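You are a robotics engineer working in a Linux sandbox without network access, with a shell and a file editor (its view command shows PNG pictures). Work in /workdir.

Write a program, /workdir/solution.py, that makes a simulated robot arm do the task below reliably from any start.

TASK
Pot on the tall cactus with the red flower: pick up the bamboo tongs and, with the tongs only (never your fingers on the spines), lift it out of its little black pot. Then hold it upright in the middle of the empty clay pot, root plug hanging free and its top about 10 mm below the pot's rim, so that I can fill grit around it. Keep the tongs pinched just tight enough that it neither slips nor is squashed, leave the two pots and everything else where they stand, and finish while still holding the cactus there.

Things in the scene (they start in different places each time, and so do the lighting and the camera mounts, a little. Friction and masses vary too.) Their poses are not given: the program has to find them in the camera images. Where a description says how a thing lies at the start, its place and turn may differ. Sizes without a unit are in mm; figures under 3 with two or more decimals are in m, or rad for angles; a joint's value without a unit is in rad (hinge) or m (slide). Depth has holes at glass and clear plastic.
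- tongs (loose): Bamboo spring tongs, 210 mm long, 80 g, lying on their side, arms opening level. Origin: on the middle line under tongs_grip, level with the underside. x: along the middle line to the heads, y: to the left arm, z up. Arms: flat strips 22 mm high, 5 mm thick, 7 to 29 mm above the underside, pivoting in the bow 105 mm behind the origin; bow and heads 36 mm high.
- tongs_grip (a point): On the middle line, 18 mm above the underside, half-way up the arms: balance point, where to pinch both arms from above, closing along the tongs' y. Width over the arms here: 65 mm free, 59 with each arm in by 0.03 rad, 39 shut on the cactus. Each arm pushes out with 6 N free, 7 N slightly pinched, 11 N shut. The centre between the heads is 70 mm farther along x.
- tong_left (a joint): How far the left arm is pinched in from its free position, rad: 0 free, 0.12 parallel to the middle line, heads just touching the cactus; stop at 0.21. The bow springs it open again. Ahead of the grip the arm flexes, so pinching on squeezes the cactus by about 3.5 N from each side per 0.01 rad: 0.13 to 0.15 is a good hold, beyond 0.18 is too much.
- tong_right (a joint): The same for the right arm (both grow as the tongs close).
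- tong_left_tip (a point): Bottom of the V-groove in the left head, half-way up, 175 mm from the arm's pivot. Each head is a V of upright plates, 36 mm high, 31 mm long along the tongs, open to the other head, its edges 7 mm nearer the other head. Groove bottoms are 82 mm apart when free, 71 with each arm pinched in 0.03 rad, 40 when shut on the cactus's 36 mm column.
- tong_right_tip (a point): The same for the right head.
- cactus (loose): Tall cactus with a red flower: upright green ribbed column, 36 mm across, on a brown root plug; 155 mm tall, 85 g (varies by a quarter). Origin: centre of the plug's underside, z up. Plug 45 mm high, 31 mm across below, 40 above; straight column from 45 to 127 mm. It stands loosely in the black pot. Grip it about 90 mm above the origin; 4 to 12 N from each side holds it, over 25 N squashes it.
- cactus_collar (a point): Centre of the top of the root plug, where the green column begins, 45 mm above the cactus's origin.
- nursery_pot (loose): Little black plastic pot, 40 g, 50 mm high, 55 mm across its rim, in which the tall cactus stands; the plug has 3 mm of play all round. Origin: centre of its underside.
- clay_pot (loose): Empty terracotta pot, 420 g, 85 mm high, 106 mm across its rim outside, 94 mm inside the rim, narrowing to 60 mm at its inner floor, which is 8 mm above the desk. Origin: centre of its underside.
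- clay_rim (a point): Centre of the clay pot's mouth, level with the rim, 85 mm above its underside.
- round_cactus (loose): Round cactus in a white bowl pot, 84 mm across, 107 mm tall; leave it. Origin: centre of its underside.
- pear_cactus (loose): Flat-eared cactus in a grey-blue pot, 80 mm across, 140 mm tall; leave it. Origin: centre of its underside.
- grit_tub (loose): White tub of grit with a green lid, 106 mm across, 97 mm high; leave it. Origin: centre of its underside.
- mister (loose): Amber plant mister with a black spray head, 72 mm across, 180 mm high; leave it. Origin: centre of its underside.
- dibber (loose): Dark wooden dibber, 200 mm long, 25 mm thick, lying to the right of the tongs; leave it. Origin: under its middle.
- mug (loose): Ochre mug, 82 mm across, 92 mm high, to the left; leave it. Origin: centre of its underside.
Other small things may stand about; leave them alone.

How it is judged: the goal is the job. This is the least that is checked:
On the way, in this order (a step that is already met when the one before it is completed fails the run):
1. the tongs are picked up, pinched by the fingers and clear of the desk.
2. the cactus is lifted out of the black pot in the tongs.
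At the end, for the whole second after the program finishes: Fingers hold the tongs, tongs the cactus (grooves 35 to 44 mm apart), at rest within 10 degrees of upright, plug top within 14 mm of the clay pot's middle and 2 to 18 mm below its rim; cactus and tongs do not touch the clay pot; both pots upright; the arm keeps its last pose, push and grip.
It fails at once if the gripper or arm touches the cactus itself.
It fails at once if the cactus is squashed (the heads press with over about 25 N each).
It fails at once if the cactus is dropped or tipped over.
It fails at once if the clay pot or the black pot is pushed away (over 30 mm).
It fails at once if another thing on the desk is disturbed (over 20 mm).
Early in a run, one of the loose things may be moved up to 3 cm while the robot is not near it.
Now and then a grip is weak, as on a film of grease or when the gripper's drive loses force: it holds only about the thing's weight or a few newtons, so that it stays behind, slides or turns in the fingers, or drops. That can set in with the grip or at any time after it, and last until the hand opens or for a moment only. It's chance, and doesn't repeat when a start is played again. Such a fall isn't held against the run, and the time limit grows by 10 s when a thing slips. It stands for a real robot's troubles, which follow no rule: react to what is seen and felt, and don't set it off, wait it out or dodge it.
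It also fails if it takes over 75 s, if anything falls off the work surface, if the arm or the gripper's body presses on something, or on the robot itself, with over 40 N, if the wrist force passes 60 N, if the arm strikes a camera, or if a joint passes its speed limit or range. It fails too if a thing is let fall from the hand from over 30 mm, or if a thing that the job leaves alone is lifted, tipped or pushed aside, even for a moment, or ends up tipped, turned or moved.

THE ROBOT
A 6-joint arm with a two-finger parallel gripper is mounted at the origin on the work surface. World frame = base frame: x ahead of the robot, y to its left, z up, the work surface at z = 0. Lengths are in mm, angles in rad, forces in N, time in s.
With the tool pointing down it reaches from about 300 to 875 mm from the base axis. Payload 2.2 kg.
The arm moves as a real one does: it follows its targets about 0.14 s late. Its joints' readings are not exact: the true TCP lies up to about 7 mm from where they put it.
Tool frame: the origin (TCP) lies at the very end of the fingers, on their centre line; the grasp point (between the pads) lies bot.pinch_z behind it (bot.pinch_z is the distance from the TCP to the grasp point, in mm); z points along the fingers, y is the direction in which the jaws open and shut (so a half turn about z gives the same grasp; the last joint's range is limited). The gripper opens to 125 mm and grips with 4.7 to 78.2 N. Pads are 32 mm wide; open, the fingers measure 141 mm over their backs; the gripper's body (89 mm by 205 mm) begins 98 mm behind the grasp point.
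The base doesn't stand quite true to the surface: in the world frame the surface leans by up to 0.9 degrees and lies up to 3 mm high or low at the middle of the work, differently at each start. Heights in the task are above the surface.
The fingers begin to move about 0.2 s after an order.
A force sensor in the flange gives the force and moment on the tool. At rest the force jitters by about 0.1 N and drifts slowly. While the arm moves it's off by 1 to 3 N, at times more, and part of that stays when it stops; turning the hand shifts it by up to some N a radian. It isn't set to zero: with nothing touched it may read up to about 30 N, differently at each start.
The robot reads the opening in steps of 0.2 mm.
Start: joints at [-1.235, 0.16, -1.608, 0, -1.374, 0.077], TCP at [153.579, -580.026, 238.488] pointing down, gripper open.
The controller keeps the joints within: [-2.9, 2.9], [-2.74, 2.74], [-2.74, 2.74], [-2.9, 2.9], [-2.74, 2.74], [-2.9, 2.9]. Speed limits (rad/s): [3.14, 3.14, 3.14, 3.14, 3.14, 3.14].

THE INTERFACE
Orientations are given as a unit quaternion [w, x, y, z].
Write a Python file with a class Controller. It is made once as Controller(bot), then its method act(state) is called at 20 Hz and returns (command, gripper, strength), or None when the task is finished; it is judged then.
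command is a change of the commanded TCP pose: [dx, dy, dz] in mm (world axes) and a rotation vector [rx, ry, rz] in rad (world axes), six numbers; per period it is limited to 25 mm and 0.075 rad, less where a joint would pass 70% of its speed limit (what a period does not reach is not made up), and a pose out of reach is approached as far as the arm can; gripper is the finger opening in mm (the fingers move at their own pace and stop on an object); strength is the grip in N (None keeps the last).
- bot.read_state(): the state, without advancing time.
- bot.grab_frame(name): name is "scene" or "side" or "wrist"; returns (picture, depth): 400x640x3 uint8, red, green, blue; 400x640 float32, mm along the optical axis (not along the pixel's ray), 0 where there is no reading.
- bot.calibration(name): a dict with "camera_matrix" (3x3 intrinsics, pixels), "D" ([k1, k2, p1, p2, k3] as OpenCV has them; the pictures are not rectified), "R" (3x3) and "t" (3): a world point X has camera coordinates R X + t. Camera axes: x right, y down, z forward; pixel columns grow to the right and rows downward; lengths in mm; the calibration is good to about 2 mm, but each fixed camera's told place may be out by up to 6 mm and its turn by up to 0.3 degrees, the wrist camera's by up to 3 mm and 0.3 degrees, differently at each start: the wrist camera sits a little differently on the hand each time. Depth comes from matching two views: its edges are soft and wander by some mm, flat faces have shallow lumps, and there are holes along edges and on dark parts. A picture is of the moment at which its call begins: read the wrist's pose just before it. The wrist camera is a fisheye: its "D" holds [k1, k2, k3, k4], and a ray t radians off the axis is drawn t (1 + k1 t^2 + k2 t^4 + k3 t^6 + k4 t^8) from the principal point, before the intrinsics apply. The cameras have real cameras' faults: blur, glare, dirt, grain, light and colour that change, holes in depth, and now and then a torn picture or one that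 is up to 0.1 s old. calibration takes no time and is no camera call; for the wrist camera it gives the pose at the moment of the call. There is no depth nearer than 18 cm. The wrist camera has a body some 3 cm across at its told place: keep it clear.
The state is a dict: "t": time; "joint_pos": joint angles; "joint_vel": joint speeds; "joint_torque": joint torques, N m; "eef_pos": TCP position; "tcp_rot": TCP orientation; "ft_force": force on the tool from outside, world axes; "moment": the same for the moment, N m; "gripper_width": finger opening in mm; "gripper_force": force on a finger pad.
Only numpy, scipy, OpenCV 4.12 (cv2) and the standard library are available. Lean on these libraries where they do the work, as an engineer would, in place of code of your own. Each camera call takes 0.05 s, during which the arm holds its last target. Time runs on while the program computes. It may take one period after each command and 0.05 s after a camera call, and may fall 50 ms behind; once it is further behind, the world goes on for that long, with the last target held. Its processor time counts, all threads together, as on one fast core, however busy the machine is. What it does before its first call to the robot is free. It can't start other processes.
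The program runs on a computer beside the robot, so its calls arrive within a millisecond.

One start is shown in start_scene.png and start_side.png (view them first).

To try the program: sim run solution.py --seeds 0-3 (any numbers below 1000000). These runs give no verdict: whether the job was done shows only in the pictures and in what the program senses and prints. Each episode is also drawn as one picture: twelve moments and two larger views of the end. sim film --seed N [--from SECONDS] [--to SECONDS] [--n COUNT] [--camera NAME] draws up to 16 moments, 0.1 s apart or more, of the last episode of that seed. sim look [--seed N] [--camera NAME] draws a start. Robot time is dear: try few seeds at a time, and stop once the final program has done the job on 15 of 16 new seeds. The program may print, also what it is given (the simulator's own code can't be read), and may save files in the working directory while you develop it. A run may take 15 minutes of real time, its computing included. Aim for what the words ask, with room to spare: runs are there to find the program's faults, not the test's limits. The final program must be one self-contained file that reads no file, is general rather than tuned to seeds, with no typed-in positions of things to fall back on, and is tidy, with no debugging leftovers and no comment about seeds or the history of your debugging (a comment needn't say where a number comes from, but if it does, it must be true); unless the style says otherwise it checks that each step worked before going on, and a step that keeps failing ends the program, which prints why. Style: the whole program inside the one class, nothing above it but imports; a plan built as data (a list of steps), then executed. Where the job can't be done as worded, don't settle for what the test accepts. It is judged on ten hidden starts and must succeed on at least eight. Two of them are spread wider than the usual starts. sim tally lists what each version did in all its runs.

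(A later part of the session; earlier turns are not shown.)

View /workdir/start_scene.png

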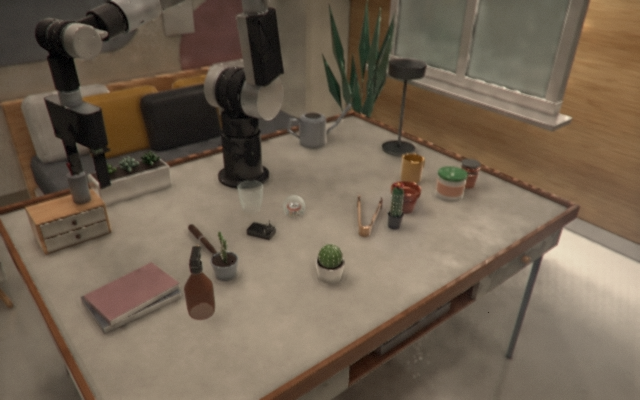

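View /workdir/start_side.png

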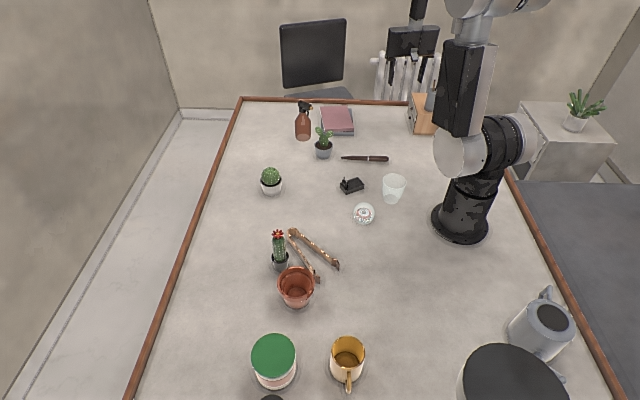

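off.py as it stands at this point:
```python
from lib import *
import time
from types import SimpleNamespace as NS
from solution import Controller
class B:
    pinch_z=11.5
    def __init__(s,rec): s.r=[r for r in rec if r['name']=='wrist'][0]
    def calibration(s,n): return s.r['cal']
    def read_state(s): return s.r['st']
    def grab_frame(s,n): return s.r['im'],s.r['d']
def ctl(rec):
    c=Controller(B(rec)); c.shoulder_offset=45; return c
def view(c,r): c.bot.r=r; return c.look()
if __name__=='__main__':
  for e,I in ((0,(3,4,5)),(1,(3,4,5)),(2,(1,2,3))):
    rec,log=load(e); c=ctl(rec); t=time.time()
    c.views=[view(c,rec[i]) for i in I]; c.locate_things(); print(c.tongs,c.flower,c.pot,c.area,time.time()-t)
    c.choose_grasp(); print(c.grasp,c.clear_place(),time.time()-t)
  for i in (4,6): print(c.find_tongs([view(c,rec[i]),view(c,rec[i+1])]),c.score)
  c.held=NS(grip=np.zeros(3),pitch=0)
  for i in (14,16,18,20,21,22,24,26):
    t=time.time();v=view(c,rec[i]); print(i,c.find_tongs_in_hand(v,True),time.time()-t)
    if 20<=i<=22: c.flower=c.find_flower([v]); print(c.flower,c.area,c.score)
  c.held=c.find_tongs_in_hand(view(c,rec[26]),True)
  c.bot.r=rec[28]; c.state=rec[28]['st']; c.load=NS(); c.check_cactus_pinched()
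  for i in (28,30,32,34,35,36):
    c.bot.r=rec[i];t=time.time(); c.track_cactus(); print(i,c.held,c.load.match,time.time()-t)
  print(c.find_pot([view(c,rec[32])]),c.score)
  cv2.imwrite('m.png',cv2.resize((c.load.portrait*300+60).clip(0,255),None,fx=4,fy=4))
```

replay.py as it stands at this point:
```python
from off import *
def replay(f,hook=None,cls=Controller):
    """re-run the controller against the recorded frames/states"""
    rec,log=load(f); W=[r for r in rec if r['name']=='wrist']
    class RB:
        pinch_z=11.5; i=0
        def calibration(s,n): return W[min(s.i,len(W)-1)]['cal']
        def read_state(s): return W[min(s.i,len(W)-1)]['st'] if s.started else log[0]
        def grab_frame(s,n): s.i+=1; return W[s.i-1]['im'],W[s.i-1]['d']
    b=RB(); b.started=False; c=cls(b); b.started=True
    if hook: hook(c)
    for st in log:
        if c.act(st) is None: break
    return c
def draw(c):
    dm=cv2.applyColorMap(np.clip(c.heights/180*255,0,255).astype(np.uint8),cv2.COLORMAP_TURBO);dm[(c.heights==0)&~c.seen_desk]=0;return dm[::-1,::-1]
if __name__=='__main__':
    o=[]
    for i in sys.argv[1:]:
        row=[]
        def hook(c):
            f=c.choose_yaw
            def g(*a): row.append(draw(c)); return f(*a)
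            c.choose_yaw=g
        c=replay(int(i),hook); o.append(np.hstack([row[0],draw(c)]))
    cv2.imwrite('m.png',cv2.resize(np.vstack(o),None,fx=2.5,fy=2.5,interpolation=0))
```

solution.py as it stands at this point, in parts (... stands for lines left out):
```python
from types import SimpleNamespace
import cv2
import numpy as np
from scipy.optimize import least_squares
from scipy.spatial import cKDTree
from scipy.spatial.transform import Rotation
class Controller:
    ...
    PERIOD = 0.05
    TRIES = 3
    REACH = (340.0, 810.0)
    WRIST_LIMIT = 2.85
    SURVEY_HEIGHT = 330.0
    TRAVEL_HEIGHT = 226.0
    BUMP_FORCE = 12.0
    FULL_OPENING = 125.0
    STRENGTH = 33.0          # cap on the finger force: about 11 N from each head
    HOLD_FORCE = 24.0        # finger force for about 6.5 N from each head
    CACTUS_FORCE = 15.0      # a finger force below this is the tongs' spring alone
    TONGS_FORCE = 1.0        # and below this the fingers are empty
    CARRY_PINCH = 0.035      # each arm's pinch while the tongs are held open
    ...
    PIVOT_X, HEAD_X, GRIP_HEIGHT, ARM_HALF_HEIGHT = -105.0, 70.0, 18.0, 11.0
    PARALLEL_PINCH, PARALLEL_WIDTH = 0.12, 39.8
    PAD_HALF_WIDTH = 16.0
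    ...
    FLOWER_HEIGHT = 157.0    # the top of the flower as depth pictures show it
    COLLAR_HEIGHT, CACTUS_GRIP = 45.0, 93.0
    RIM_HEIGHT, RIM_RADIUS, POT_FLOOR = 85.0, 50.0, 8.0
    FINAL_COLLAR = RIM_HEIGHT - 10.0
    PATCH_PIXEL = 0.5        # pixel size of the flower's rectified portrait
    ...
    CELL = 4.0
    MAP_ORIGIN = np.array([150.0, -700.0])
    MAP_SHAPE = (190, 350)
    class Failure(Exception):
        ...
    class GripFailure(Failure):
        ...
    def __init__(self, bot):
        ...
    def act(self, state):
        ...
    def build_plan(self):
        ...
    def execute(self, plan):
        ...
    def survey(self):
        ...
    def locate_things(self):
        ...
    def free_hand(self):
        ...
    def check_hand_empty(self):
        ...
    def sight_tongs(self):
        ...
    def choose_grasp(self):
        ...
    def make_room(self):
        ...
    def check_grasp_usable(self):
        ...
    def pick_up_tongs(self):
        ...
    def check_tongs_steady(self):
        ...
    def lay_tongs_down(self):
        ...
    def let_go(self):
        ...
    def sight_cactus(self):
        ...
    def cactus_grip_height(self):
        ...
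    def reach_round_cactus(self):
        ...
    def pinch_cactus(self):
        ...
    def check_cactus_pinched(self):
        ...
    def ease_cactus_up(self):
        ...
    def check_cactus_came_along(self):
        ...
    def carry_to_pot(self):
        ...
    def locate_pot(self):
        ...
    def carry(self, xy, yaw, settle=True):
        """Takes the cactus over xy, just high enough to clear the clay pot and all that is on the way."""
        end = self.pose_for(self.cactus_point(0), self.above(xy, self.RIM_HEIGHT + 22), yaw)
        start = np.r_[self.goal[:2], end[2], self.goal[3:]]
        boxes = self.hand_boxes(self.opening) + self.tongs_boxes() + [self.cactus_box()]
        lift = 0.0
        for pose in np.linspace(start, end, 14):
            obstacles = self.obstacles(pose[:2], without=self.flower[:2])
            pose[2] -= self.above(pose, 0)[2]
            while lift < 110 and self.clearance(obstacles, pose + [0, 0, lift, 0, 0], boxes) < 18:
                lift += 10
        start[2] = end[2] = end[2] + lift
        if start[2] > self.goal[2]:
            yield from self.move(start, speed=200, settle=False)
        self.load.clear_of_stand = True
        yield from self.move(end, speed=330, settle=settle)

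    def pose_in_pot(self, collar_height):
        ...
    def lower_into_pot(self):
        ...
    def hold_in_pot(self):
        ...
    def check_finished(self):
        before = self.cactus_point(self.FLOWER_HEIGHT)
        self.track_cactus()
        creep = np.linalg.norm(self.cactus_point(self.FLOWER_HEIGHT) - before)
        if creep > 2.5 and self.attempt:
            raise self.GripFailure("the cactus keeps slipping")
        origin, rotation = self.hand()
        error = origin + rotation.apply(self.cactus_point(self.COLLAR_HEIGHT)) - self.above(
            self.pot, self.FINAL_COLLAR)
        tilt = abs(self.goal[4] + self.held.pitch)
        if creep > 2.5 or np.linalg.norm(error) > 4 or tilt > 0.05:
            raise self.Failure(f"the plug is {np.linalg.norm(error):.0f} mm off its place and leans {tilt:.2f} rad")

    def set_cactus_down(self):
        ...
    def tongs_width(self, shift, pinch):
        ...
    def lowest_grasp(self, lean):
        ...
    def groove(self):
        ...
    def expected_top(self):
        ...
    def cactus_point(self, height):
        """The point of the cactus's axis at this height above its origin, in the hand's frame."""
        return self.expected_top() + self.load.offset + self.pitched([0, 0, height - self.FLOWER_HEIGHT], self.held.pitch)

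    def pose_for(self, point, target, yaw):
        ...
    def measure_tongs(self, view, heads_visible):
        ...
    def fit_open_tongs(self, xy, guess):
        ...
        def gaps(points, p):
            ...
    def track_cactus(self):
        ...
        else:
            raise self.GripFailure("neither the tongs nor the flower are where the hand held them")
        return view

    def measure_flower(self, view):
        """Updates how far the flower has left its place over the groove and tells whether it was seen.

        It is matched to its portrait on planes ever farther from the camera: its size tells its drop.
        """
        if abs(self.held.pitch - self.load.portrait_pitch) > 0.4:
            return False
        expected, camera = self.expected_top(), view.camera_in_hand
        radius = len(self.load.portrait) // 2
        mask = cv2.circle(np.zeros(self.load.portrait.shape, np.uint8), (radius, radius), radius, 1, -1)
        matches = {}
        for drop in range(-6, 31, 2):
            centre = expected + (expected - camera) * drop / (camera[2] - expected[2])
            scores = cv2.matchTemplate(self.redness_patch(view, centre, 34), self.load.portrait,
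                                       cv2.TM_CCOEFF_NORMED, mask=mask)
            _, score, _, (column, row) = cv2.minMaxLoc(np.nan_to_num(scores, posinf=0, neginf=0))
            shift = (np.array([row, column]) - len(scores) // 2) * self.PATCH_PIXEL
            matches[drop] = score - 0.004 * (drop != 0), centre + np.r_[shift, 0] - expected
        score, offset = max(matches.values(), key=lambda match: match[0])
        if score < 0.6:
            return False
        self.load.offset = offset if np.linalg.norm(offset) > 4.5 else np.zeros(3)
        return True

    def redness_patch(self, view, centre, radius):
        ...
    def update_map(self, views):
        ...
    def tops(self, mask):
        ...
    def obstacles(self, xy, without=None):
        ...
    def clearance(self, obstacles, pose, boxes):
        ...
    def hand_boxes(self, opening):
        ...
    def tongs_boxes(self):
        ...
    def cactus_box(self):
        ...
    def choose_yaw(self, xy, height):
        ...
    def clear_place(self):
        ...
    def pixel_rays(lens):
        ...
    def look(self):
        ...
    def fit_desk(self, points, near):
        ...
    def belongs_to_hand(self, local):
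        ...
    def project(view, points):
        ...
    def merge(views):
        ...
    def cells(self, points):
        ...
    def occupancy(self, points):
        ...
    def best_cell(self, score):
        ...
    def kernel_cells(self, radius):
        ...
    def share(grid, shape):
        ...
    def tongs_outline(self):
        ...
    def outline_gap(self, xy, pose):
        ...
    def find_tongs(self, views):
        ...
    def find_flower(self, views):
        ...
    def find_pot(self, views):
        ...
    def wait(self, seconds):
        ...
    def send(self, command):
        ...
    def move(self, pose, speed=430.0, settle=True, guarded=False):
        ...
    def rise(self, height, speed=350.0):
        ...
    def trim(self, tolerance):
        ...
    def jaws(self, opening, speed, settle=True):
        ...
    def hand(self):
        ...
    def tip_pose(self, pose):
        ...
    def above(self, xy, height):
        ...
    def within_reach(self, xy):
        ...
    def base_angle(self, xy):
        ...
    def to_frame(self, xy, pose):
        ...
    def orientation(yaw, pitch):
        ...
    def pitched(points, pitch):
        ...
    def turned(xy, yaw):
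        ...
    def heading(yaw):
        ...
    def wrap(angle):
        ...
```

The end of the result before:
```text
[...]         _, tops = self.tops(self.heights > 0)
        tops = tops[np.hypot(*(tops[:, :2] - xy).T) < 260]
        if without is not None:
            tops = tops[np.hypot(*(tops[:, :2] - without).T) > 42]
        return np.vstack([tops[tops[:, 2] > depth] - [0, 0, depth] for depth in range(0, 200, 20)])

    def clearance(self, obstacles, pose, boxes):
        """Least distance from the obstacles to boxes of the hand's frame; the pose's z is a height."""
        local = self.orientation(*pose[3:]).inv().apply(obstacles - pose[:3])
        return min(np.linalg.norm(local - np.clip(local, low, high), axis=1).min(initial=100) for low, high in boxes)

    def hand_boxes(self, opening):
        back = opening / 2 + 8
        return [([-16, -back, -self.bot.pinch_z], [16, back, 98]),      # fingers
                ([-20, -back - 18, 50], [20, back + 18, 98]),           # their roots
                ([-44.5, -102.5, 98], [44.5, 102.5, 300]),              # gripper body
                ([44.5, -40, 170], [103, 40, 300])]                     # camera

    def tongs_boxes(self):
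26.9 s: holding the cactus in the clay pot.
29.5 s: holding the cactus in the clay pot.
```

```bash
cd /workdir; python3 - <<'E'
s=open('solution.py').read()
s=s.replace("np.linspace(start, end, 14)","np.linspace(start, end, 24)")
s=s.replace('''        return self.expected_top() + self.load.offset + self.pitched([0, 0, height - self.FLOWER_HEIGHT], self.held.pitch)''','''        top = self.expected_top() + self.load.offset
        return top + self.pitched([0, 0, height - self.FLOWER_HEIGHT], self.held.pitch)''')
s=s.replace('''        error = origin + rotation.apply(self.cactus_point(self.COLLAR_HEIGHT)) - self.above(
            self.pot, self.FINAL_COLLAR)
''','''        collar = origin + rotation.apply(self.cactus_point(self.COLLAR_HEIGHT))
        error = np.linalg.norm(collar - self.above(self.pot, self.FINAL_COLLAR))
''').replace('''np.linalg.norm(error) > 4 or tilt''','''error > 4 or tilt''').replace("{np.linalg.norm(error):.0f}","{error:.0f}")
open('solution.py','w').write(s)
E
cat > curve.py <<'E'
from off import *
src=open('solution.py').read().replace("        score, offset = max(matches","        self.m=matches\n        score, offset = max(matches").replace("score - 0.004 * (drop != 0)","score"); g={}; exec(src,g)
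for e in range(3,len(glob.glob('data/p*'))):
    rec,log=load(e); c=g['Controller'](B(rec)); c.held=NS(grip=np.zeros(3),pitch=0.)
    out=[]
    for i,r in enumerate(rec):
        if r['name']!='wrist': continue
        if r['tag'].startswith('reach'): c.held=NS(grip=np.zeros(3),pitch=0.); c.measure_tongs(view(c,r),True)
        if r['tag'].startswith('pinch'):
            c.bot.r=r;c.state=r['st'];c.flower=np.r_[0,0,160.4];c.load=NS(offset=np.zeros(3));c.check_cactus_pinched()
        if r['tag'][:5] in('carry','lower','hold '):
            c.bot.r=r;c.track_cactus();m={k:v[0] for k,v in c.m.items()}; b=max(m,key=m.get); out.append((b,m[b]-m[0],m[0]-m[8],m[0]))
    out=np.array(out[:4]); print(e,out[:,0],'gain',out[:,1].max().round(3),'fall at 8',out[:,2].min().round(3),out[:,2].max().round(3),'min',out[:,3].min().round(2))
E
python3 curve.py
```

```text
3 [4. 4. 2. 0.] gain 0.004 fall at 8 0.001 0.015 min 0.76
4 [0. 0. 0. 0.] gain 0.0 fall at 8 0.04 0.045 min 0.88
5 [0. 0. 0. 0.] gain 0.0 fall at 8 0.033 0.043 min 0.8
6 [0. 0. 0. 2.] gain 0.0 fall at 8 0.028 0.049 min 0.8
7 [0. 0. 0. 2.] gain 0.003 fall at 8 0.017 0.044 min 0.81
8 [0. 0. 0. 0.] gain 0.0 fall at 8 0.043 0.048 min 0.88
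9 [0. 0. 0. 0.] gain 0.0 fall at 8 0.035 0.047 min 0.86
10 [0. 0. 0. 0.] gain 0.0 fall at 8 0.034 0.043 min 0.89
11 [0. 0. 0. 0.] gain 0.0 fall at 8 0.038 0.049 min 0.87
12 [-2. -2. -2. -2.] gain 0.003 fall at 8 0.042 0.06 min 0.88
13 [0. 0. 4. 4.] gain 0.006 fall at 8 0.002 0.033 min 0.82
14 [0. 0. 0. 2.] gain 0.001 fall at 8 0.03 0.046 min 0.89
15 [ 0.  0.  0. -2.] gain 0.0 fall at 8 0.042 0.054 min 0.92
16 [0. 0. 0. 4.] gain 0.005 fall at 8 0.004 0.045 min 0.84
17 [2. 2. 2. 2.] gain 0.001 fall at 8 0.022 0.031 min 0.86
18 [-2. -2.  0.  0.] gain 0.001 fall at 8 0.038 0.041 min 0.87
19 [0. 0. 0. 0.] gain 0.0 fall at 8 0.036 0.047 min 0.9
```

```bash
cd /workdir; sed -i 's/score - 0.004 \* (drop != 0)/score - 0.015 * (drop != 0)/; s/It is matched to its portrait on planes ever farther from the camera: its size tells its drop\./It is matched to its portrait on planes ever farther from the camera: its size tells its drop.\n        A drop counts only if it matches clearly better than none./' solution.py; sim run solution.py --seeds 100-107
```

```text
seed 100: ran (29.83 s, 1.43 s of it while the program computed)
  peaks (forces smoothed over 0.04 s; joint_speed as a share of its limit): {'wrist_N': 3.63, 'joint_speed': 0.61}
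  printed:
    28.4 s: holding the cactus in the clay pot.
seed 101: ran (30.63 s, 1.48 s of it while the program computed)
  peaks (forces smoothed over 0.04 s; joint_speed as a share of its limit): {'wrist_N': 3.29, 'joint_speed': 0.61}
  printed:
    29.2 s: holding the cactus in the clay pot.
seed 102: ran (29.49 s, 1.44 s of it while the program computed)
  peaks (forces smoothed over 0.04 s; joint_speed as a share of its limit): {'wrist_N': 3.22, 'joint_speed': 0.56}
  printed:
    28.1 s: holding the cactus in the clay pot.
seed 103: ran (27.55 s, 1.45 s of it while the program computed)
  peaks (forces smoothed over 0.04 s; joint_speed as a share of its limit): {'wrist_N': 3.58, 'joint_speed': 0.56}
  printed:
    26.1 s: holding the cactus in the clay pot.
seed 104: ran (29.84 s, 1.49 s of it while the program computed)
  peaks (forces smoothed over 0.04 s; joint_speed as a share of its limit): {'wrist_N': 3.26, 'joint_speed': 0.55}
  printed:
    28.4 s: holding the cactus in the clay pot.
seed 105: ran (41.91 s, 2.36 s of it while the program computed)
  peaks (forces smoothed over 0.04 s; joint_speed as a share of its limit): {'wrist_N': 3.35, 'joint_speed': 0.49}
  printed:
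    40.5 s: holding the cactus in the clay pot.
seed 106: ran (28.9 s, 1.45 s of it while the program computed)
  peaks (forces smoothed over 0.04 s; joint_speed as a share of its limit): {'wrist_N': 3.62, 'joint_speed': 0.66}
  printed:
    27.5 s: holding the cactus in the clay pot.
seed 107: ran (29.08 s, 1.48 s of it while the program computed)
  peaks (forces smoothed over 0.04 s; joint_speed as a share of its limit): {'wrist_N': 3.69, 'joint_speed': 0.56}
  printed:
    27.7 s: holding the cactus in the clay pot.
seed 100 drawn, picture: /workdir/pics/film_28_100.png
seed 101 drawn, picture: /workdir/pics/film_28_101.png
seed 102 drawn, picture: /workdir/pics/film_28_102.png
seed 103 drawn, picture: /workdir/pics/film_28_103.png
seed 104 drawn, picture: /workdir/pics/film_28_104.png
seed 105 drawn, picture: /workdir/pics/film_28_105.png
seed 106 drawn, picture: /workdir/pics/film_28_106.png
seed 107 drawn, picture: /workdir/pics/film_28_107.png
8 run
```

```bash
cd /workdir; cat > mont.py <<'E'
import cv2,numpy as np,glob,sys
o=[]
for s in range(int(sys.argv[1]),int(sys.argv[2])+1):
    I=cv2.imread(sorted(glob.glob(f'pics/film_*_{s}.png'))[-1])
    a=cv2.resize(I[820:940,250:370],(330,330),interpolation=cv2.INTER_CUBIC); b=I[790:1120,700:1030]
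    c=cv2.resize(np.vstack([I[60:190,30:270],I[510:640,930:1170]]),(305,330),interpolation=cv2.INTER_CUBIC)
    im=np.hstack([a,b,c]); cv2.putText(im,str(s),(3,20),0,.7,(255,0,0),2); o.append(im)
cv2.imwrite('m.png',np.vstack([np.hstack(o[i:i+2]) for i in range(0,len(o),2)]))
E
python3 mont.py 100 107
```

View /workdir/m.png

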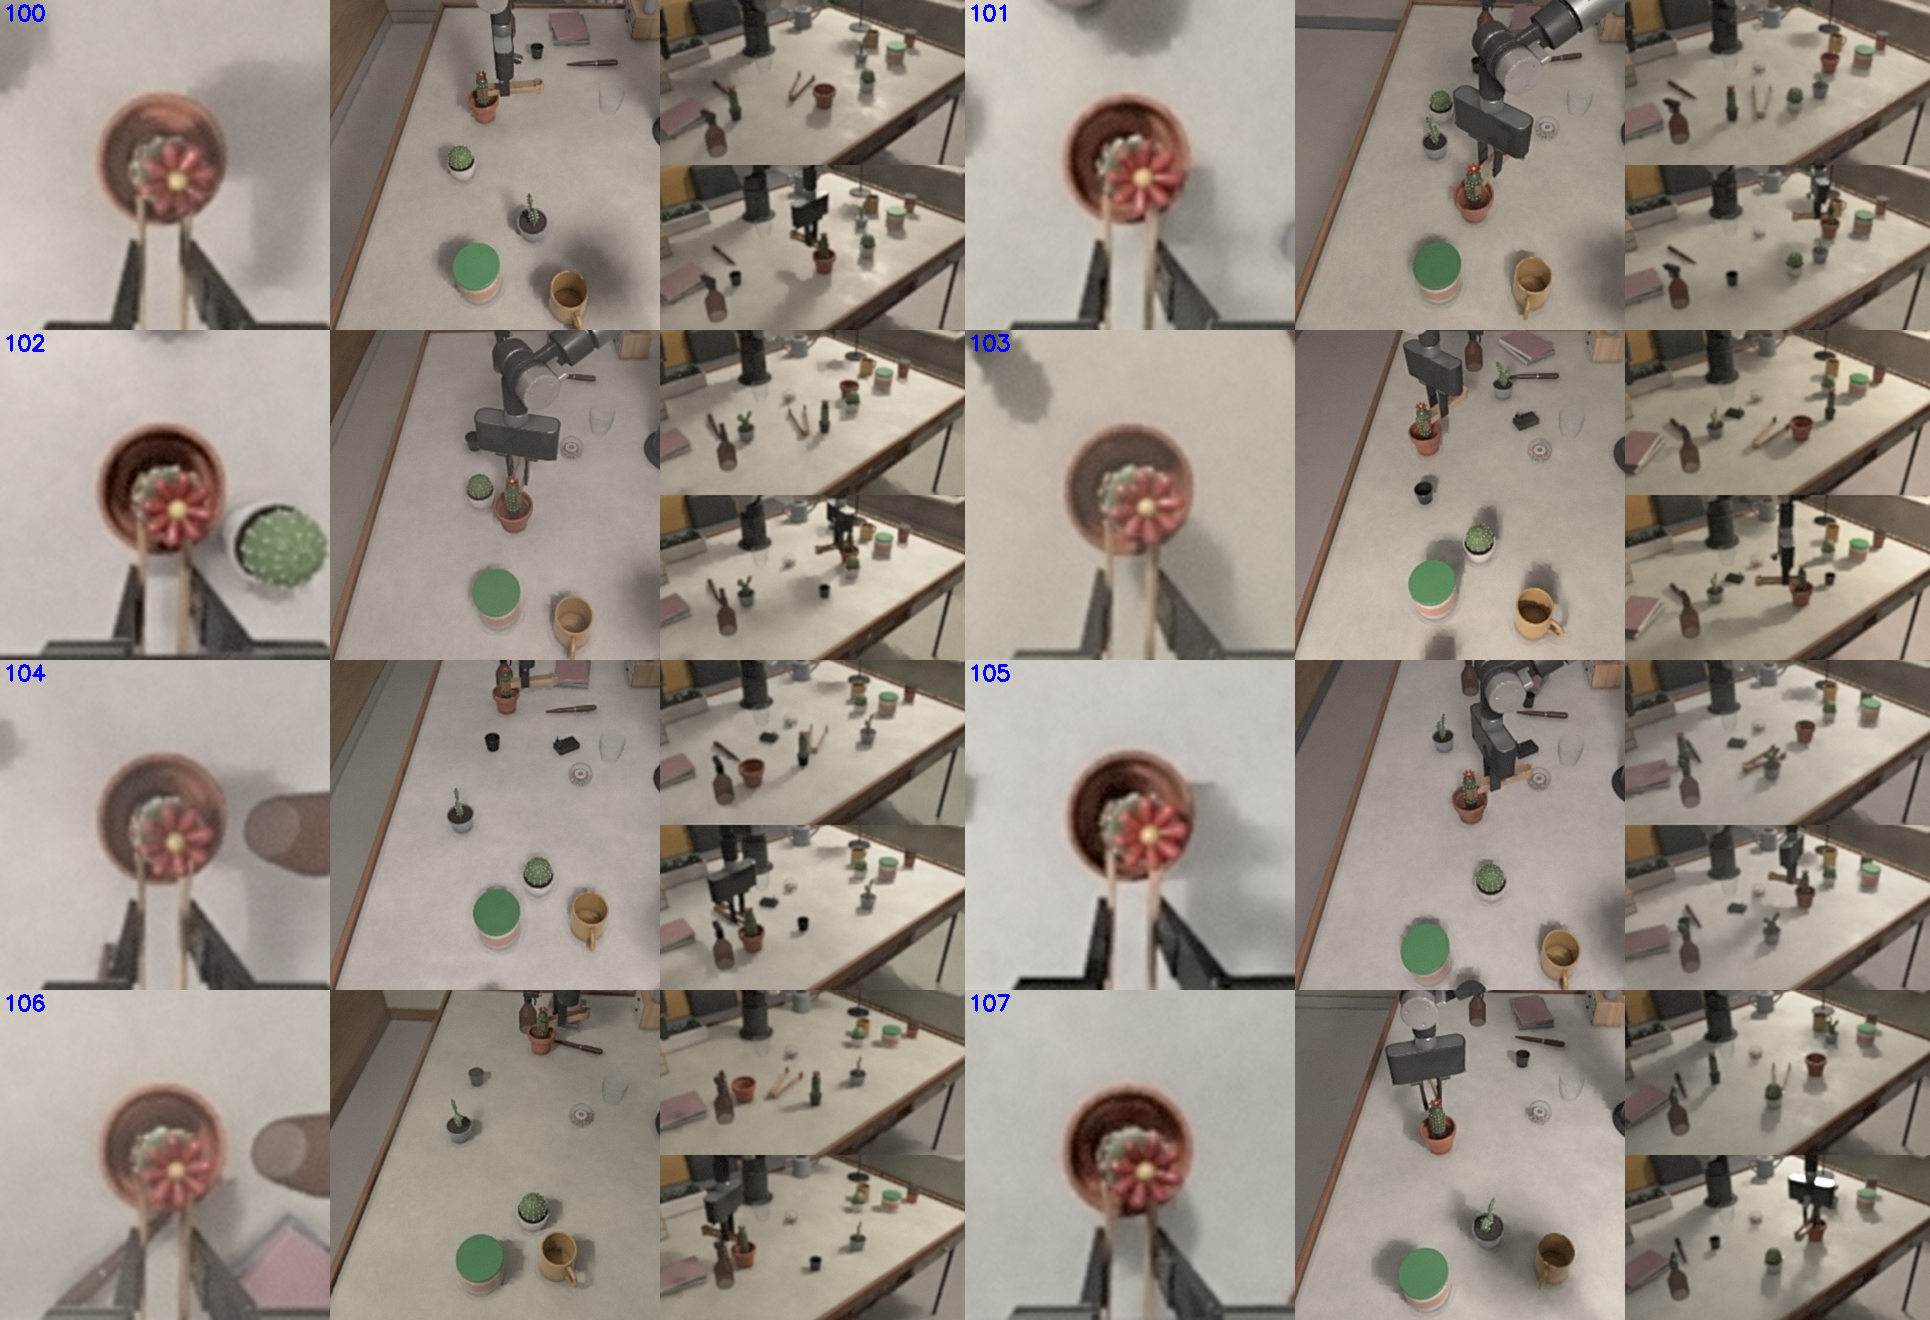

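```bash
cd /workdir; sim run solution.py --seeds 108-115 | grep -v drawn; python3 mont.py 108 115
```

View /workdir/m.png

```text
seed 108: ran (29.97 s, 1.42 s of it while the program computed)
  peaks (forces smoothed over 0.04 s; joint_speed as a share of its limit): {'wrist_N': 3.86, 'joint_speed': 0.49}
  printed:
    28.5 s: holding the cactus in the clay pot.
seed 109: ran (28.36 s, 1.41 s of it while the program computed)
  peaks (forces smoothed over 0.04 s; joint_speed as a share of its limit): {'wrist_N': 3.13, 'joint_speed': 0.62}
  printed:
    26.9 s: holding the cactus in the clay pot.
seed 110: ran (29.37 s, 1.42 s of it while the program computed)
  peaks (forces smoothed over 0.04 s; joint_speed as a share of its limit): {'wrist_N': 3.34, 'joint_speed': 0.54}
  printed:
    27.9 s: holding the cactus in the clay pot.
seed 111: ran (31.41 s, 1.46 s of it while the program computed)
  peaks (forces smoothed over 0.04 s; joint_speed as a share of its limit): {'wrist_N': 3.65, 'joint_speed': 0.57}
  printed:
    30.0 s: holding the cactus in the clay pot.
seed 112: ran (30.5 s, 1.5 s of it while the program computed)
  peaks (forces smoothed over 0.04 s; joint_speed as a share of its limit): {'wrist_N': 3.63, 'joint_speed': 0.56}
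  printed:
    29.1 s: holding the cactus in the clay pot.
seed 113: ran (41.84 s, 2.29 s of it while the program computed)
  peaks (forces smoothed over 0.04 s; joint_speed as a share of its limit): {'wrist_N': 3.02, 'joint_speed': 0.61}
  printed:
    40.4 s: holding the cactus in the clay pot.
seed 114: ran (28.89 s, 1.44 s of it while the program computed)
  peaks (forces smoothed over 0.04 s; joint_speed as a share of its limit): {'wrist_N': 3.23, 'joint_speed': 0.67}
  printed:
    27.5 s: holding the cactus in the clay pot.
seed 115: ran (28.34 s, 1.49 s of it while the program computed)
  peaks (forces smoothed over 0.04 s; joint_speed as a share of its limit): {'wrist_N': 3.32, 'joint_speed': 0.54}
  printed:
    26.9 s: holding the cactus in the clay pot.
8 run
```

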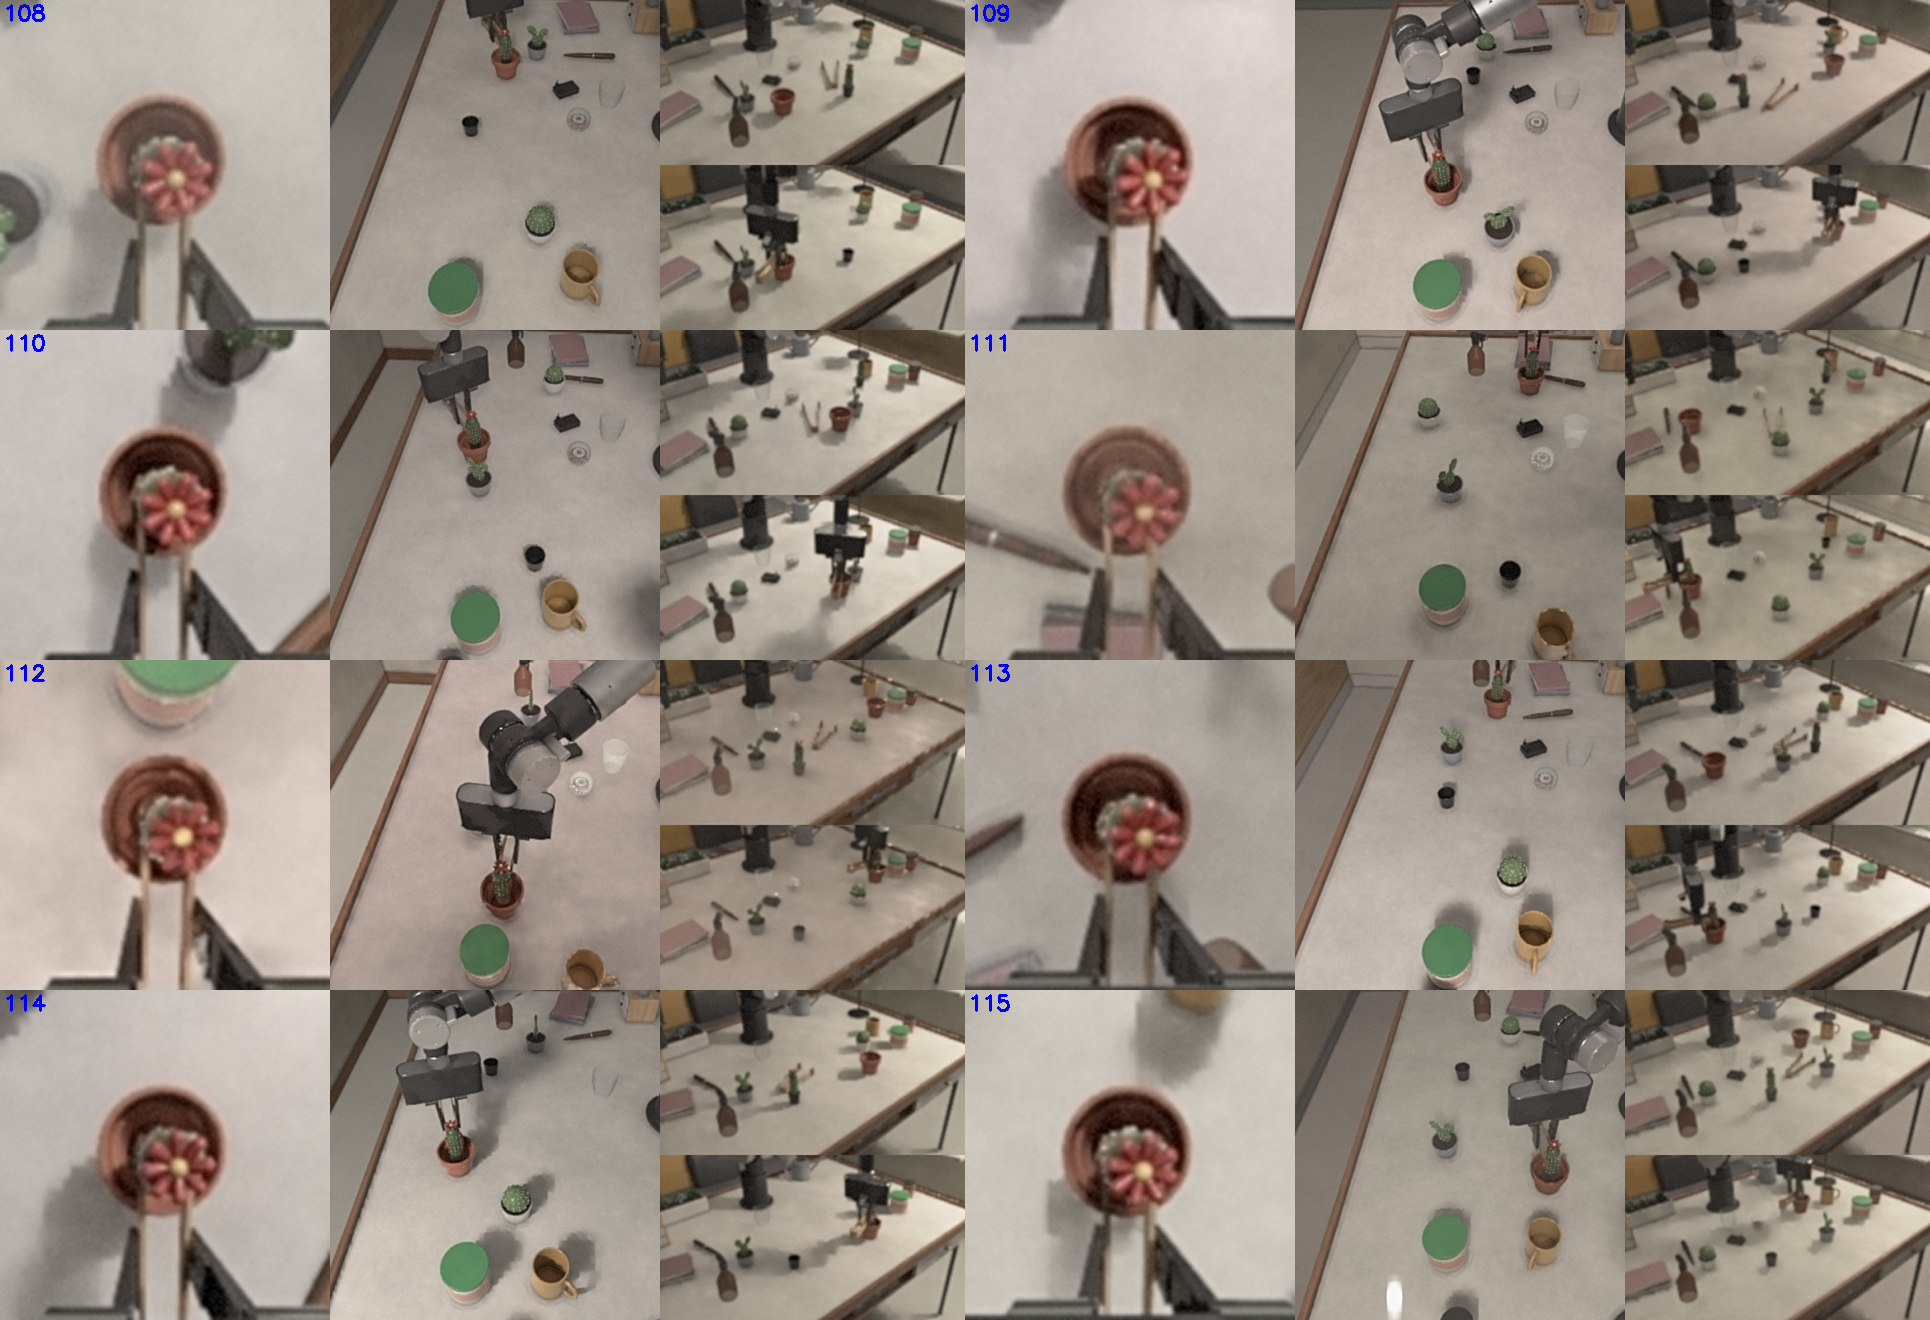

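```bash
cd /workdir; python3 - <<'E'
from replay import *
c=replay(9); W=[r for r in load(9)[0] if r['name']=='wrist']
c.bot.grab_frame=lambda n:(W[-1]['im'],W[-1]['d'])
c.trim=lambda t:iter(())
for shift in (0,150):
    import copy
    keep=(copy.deepcopy(c.load),c.goal.copy(),c.flower.copy(),c.opening)
    c.least_force=0; c.goal=c.goal+[0,shift,shift,0,0]
    print(len(list(c.set_cactus_down())),'periods; grasp height',c.goal[2]-c.above(c.pot,0)[2])
    c.load,c.goal,c.flower,c.opening=keep
E
sim tally | tail -25; awk 'length>120' solution.py; grep -n "print\|seed" solution.py; wc -l solution.py; rm -rf data __pycache__ dev.py i.py m.png m2.png; mkdir -p dev; mv probe.py v*.py lib.py off.py replay.py devtail.py mk.py touch.py inj.py fp.py curve.py ends.py mont.py dev/; ls
```

```text
26.9 s: holding the cactus in the clay pot.
38 periods; grasp height 100.0250316888758
91 periods; grasp height 100.02503168887579
version 1, probe.py: 2 runs, on seeds 0-1; peak wrist force 3 N, highest fall 0 mm, largest shift of a thing to be left alone 0 mm
version 2, dev.py: 1 runs, on seeds 0; peak wrist force 4 N, highest fall 2 mm, largest shift of a thing to be left alone 0 mm
version 3, dev.py: 4 runs, on seeds 1-4; peak wrist force 4 N, highest fall 1 mm, largest shift of a thing to be left alone 0 mm
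version 4, dev.py: 2 runs, on seeds 13,20; peak wrist force 9 N, highest fall 1 mm, largest shift of a thing to be left alone 1 mm
version 5, dev.py: 6 runs, on seeds 5-10; peak wrist force 4 N, highest fall 1 mm, largest shift of a thing to be left alone 1 mm
version 6, dev.py: 1 runs, on seeds 11; peak wrist force 3 N, highest fall 1 mm, largest shift of a thing to be left alone 0 mm
version 7, dev.py: 1 runs, on seeds 12; peak wrist force 4 N, highest fall 13 mm, largest shift of a thing to be left alone 2 mm
version 8, dev.py: 1 runs, on seeds 14; peak wrist force 4 N, highest fall 1 mm, largest shift of a thing to be left alone 1 mm
version 9, dev.py: 1 runs, on seeds 15; peak wrist force 4 N, highest fall 160 mm, largest shift of a thing to be left alone 1 mm
version 10, dev.py: 1 runs, on seeds 16; peak wrist force 3 N, highest fall 67 mm, largest shift of a thing to be left alone 0 mm
version 11, solution.py as it stands: 16 runs, on seeds 100-115; peak wrist force 4 N, highest fall 1 mm, largest shift of a thing to be left alone 2 mm
121:                print(f"{self.state['t']:.1f} s, {step.name}: {failure}")
123:                    print(f"Giving up: '{step.name}' failed {step.failures} times.")
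127:        print(f"{self.state['t']:.1f} s: holding the cactus in the clay pot.")
850 solution.py
dev
pics
solution.py
start_scene.png
start_side.png
```

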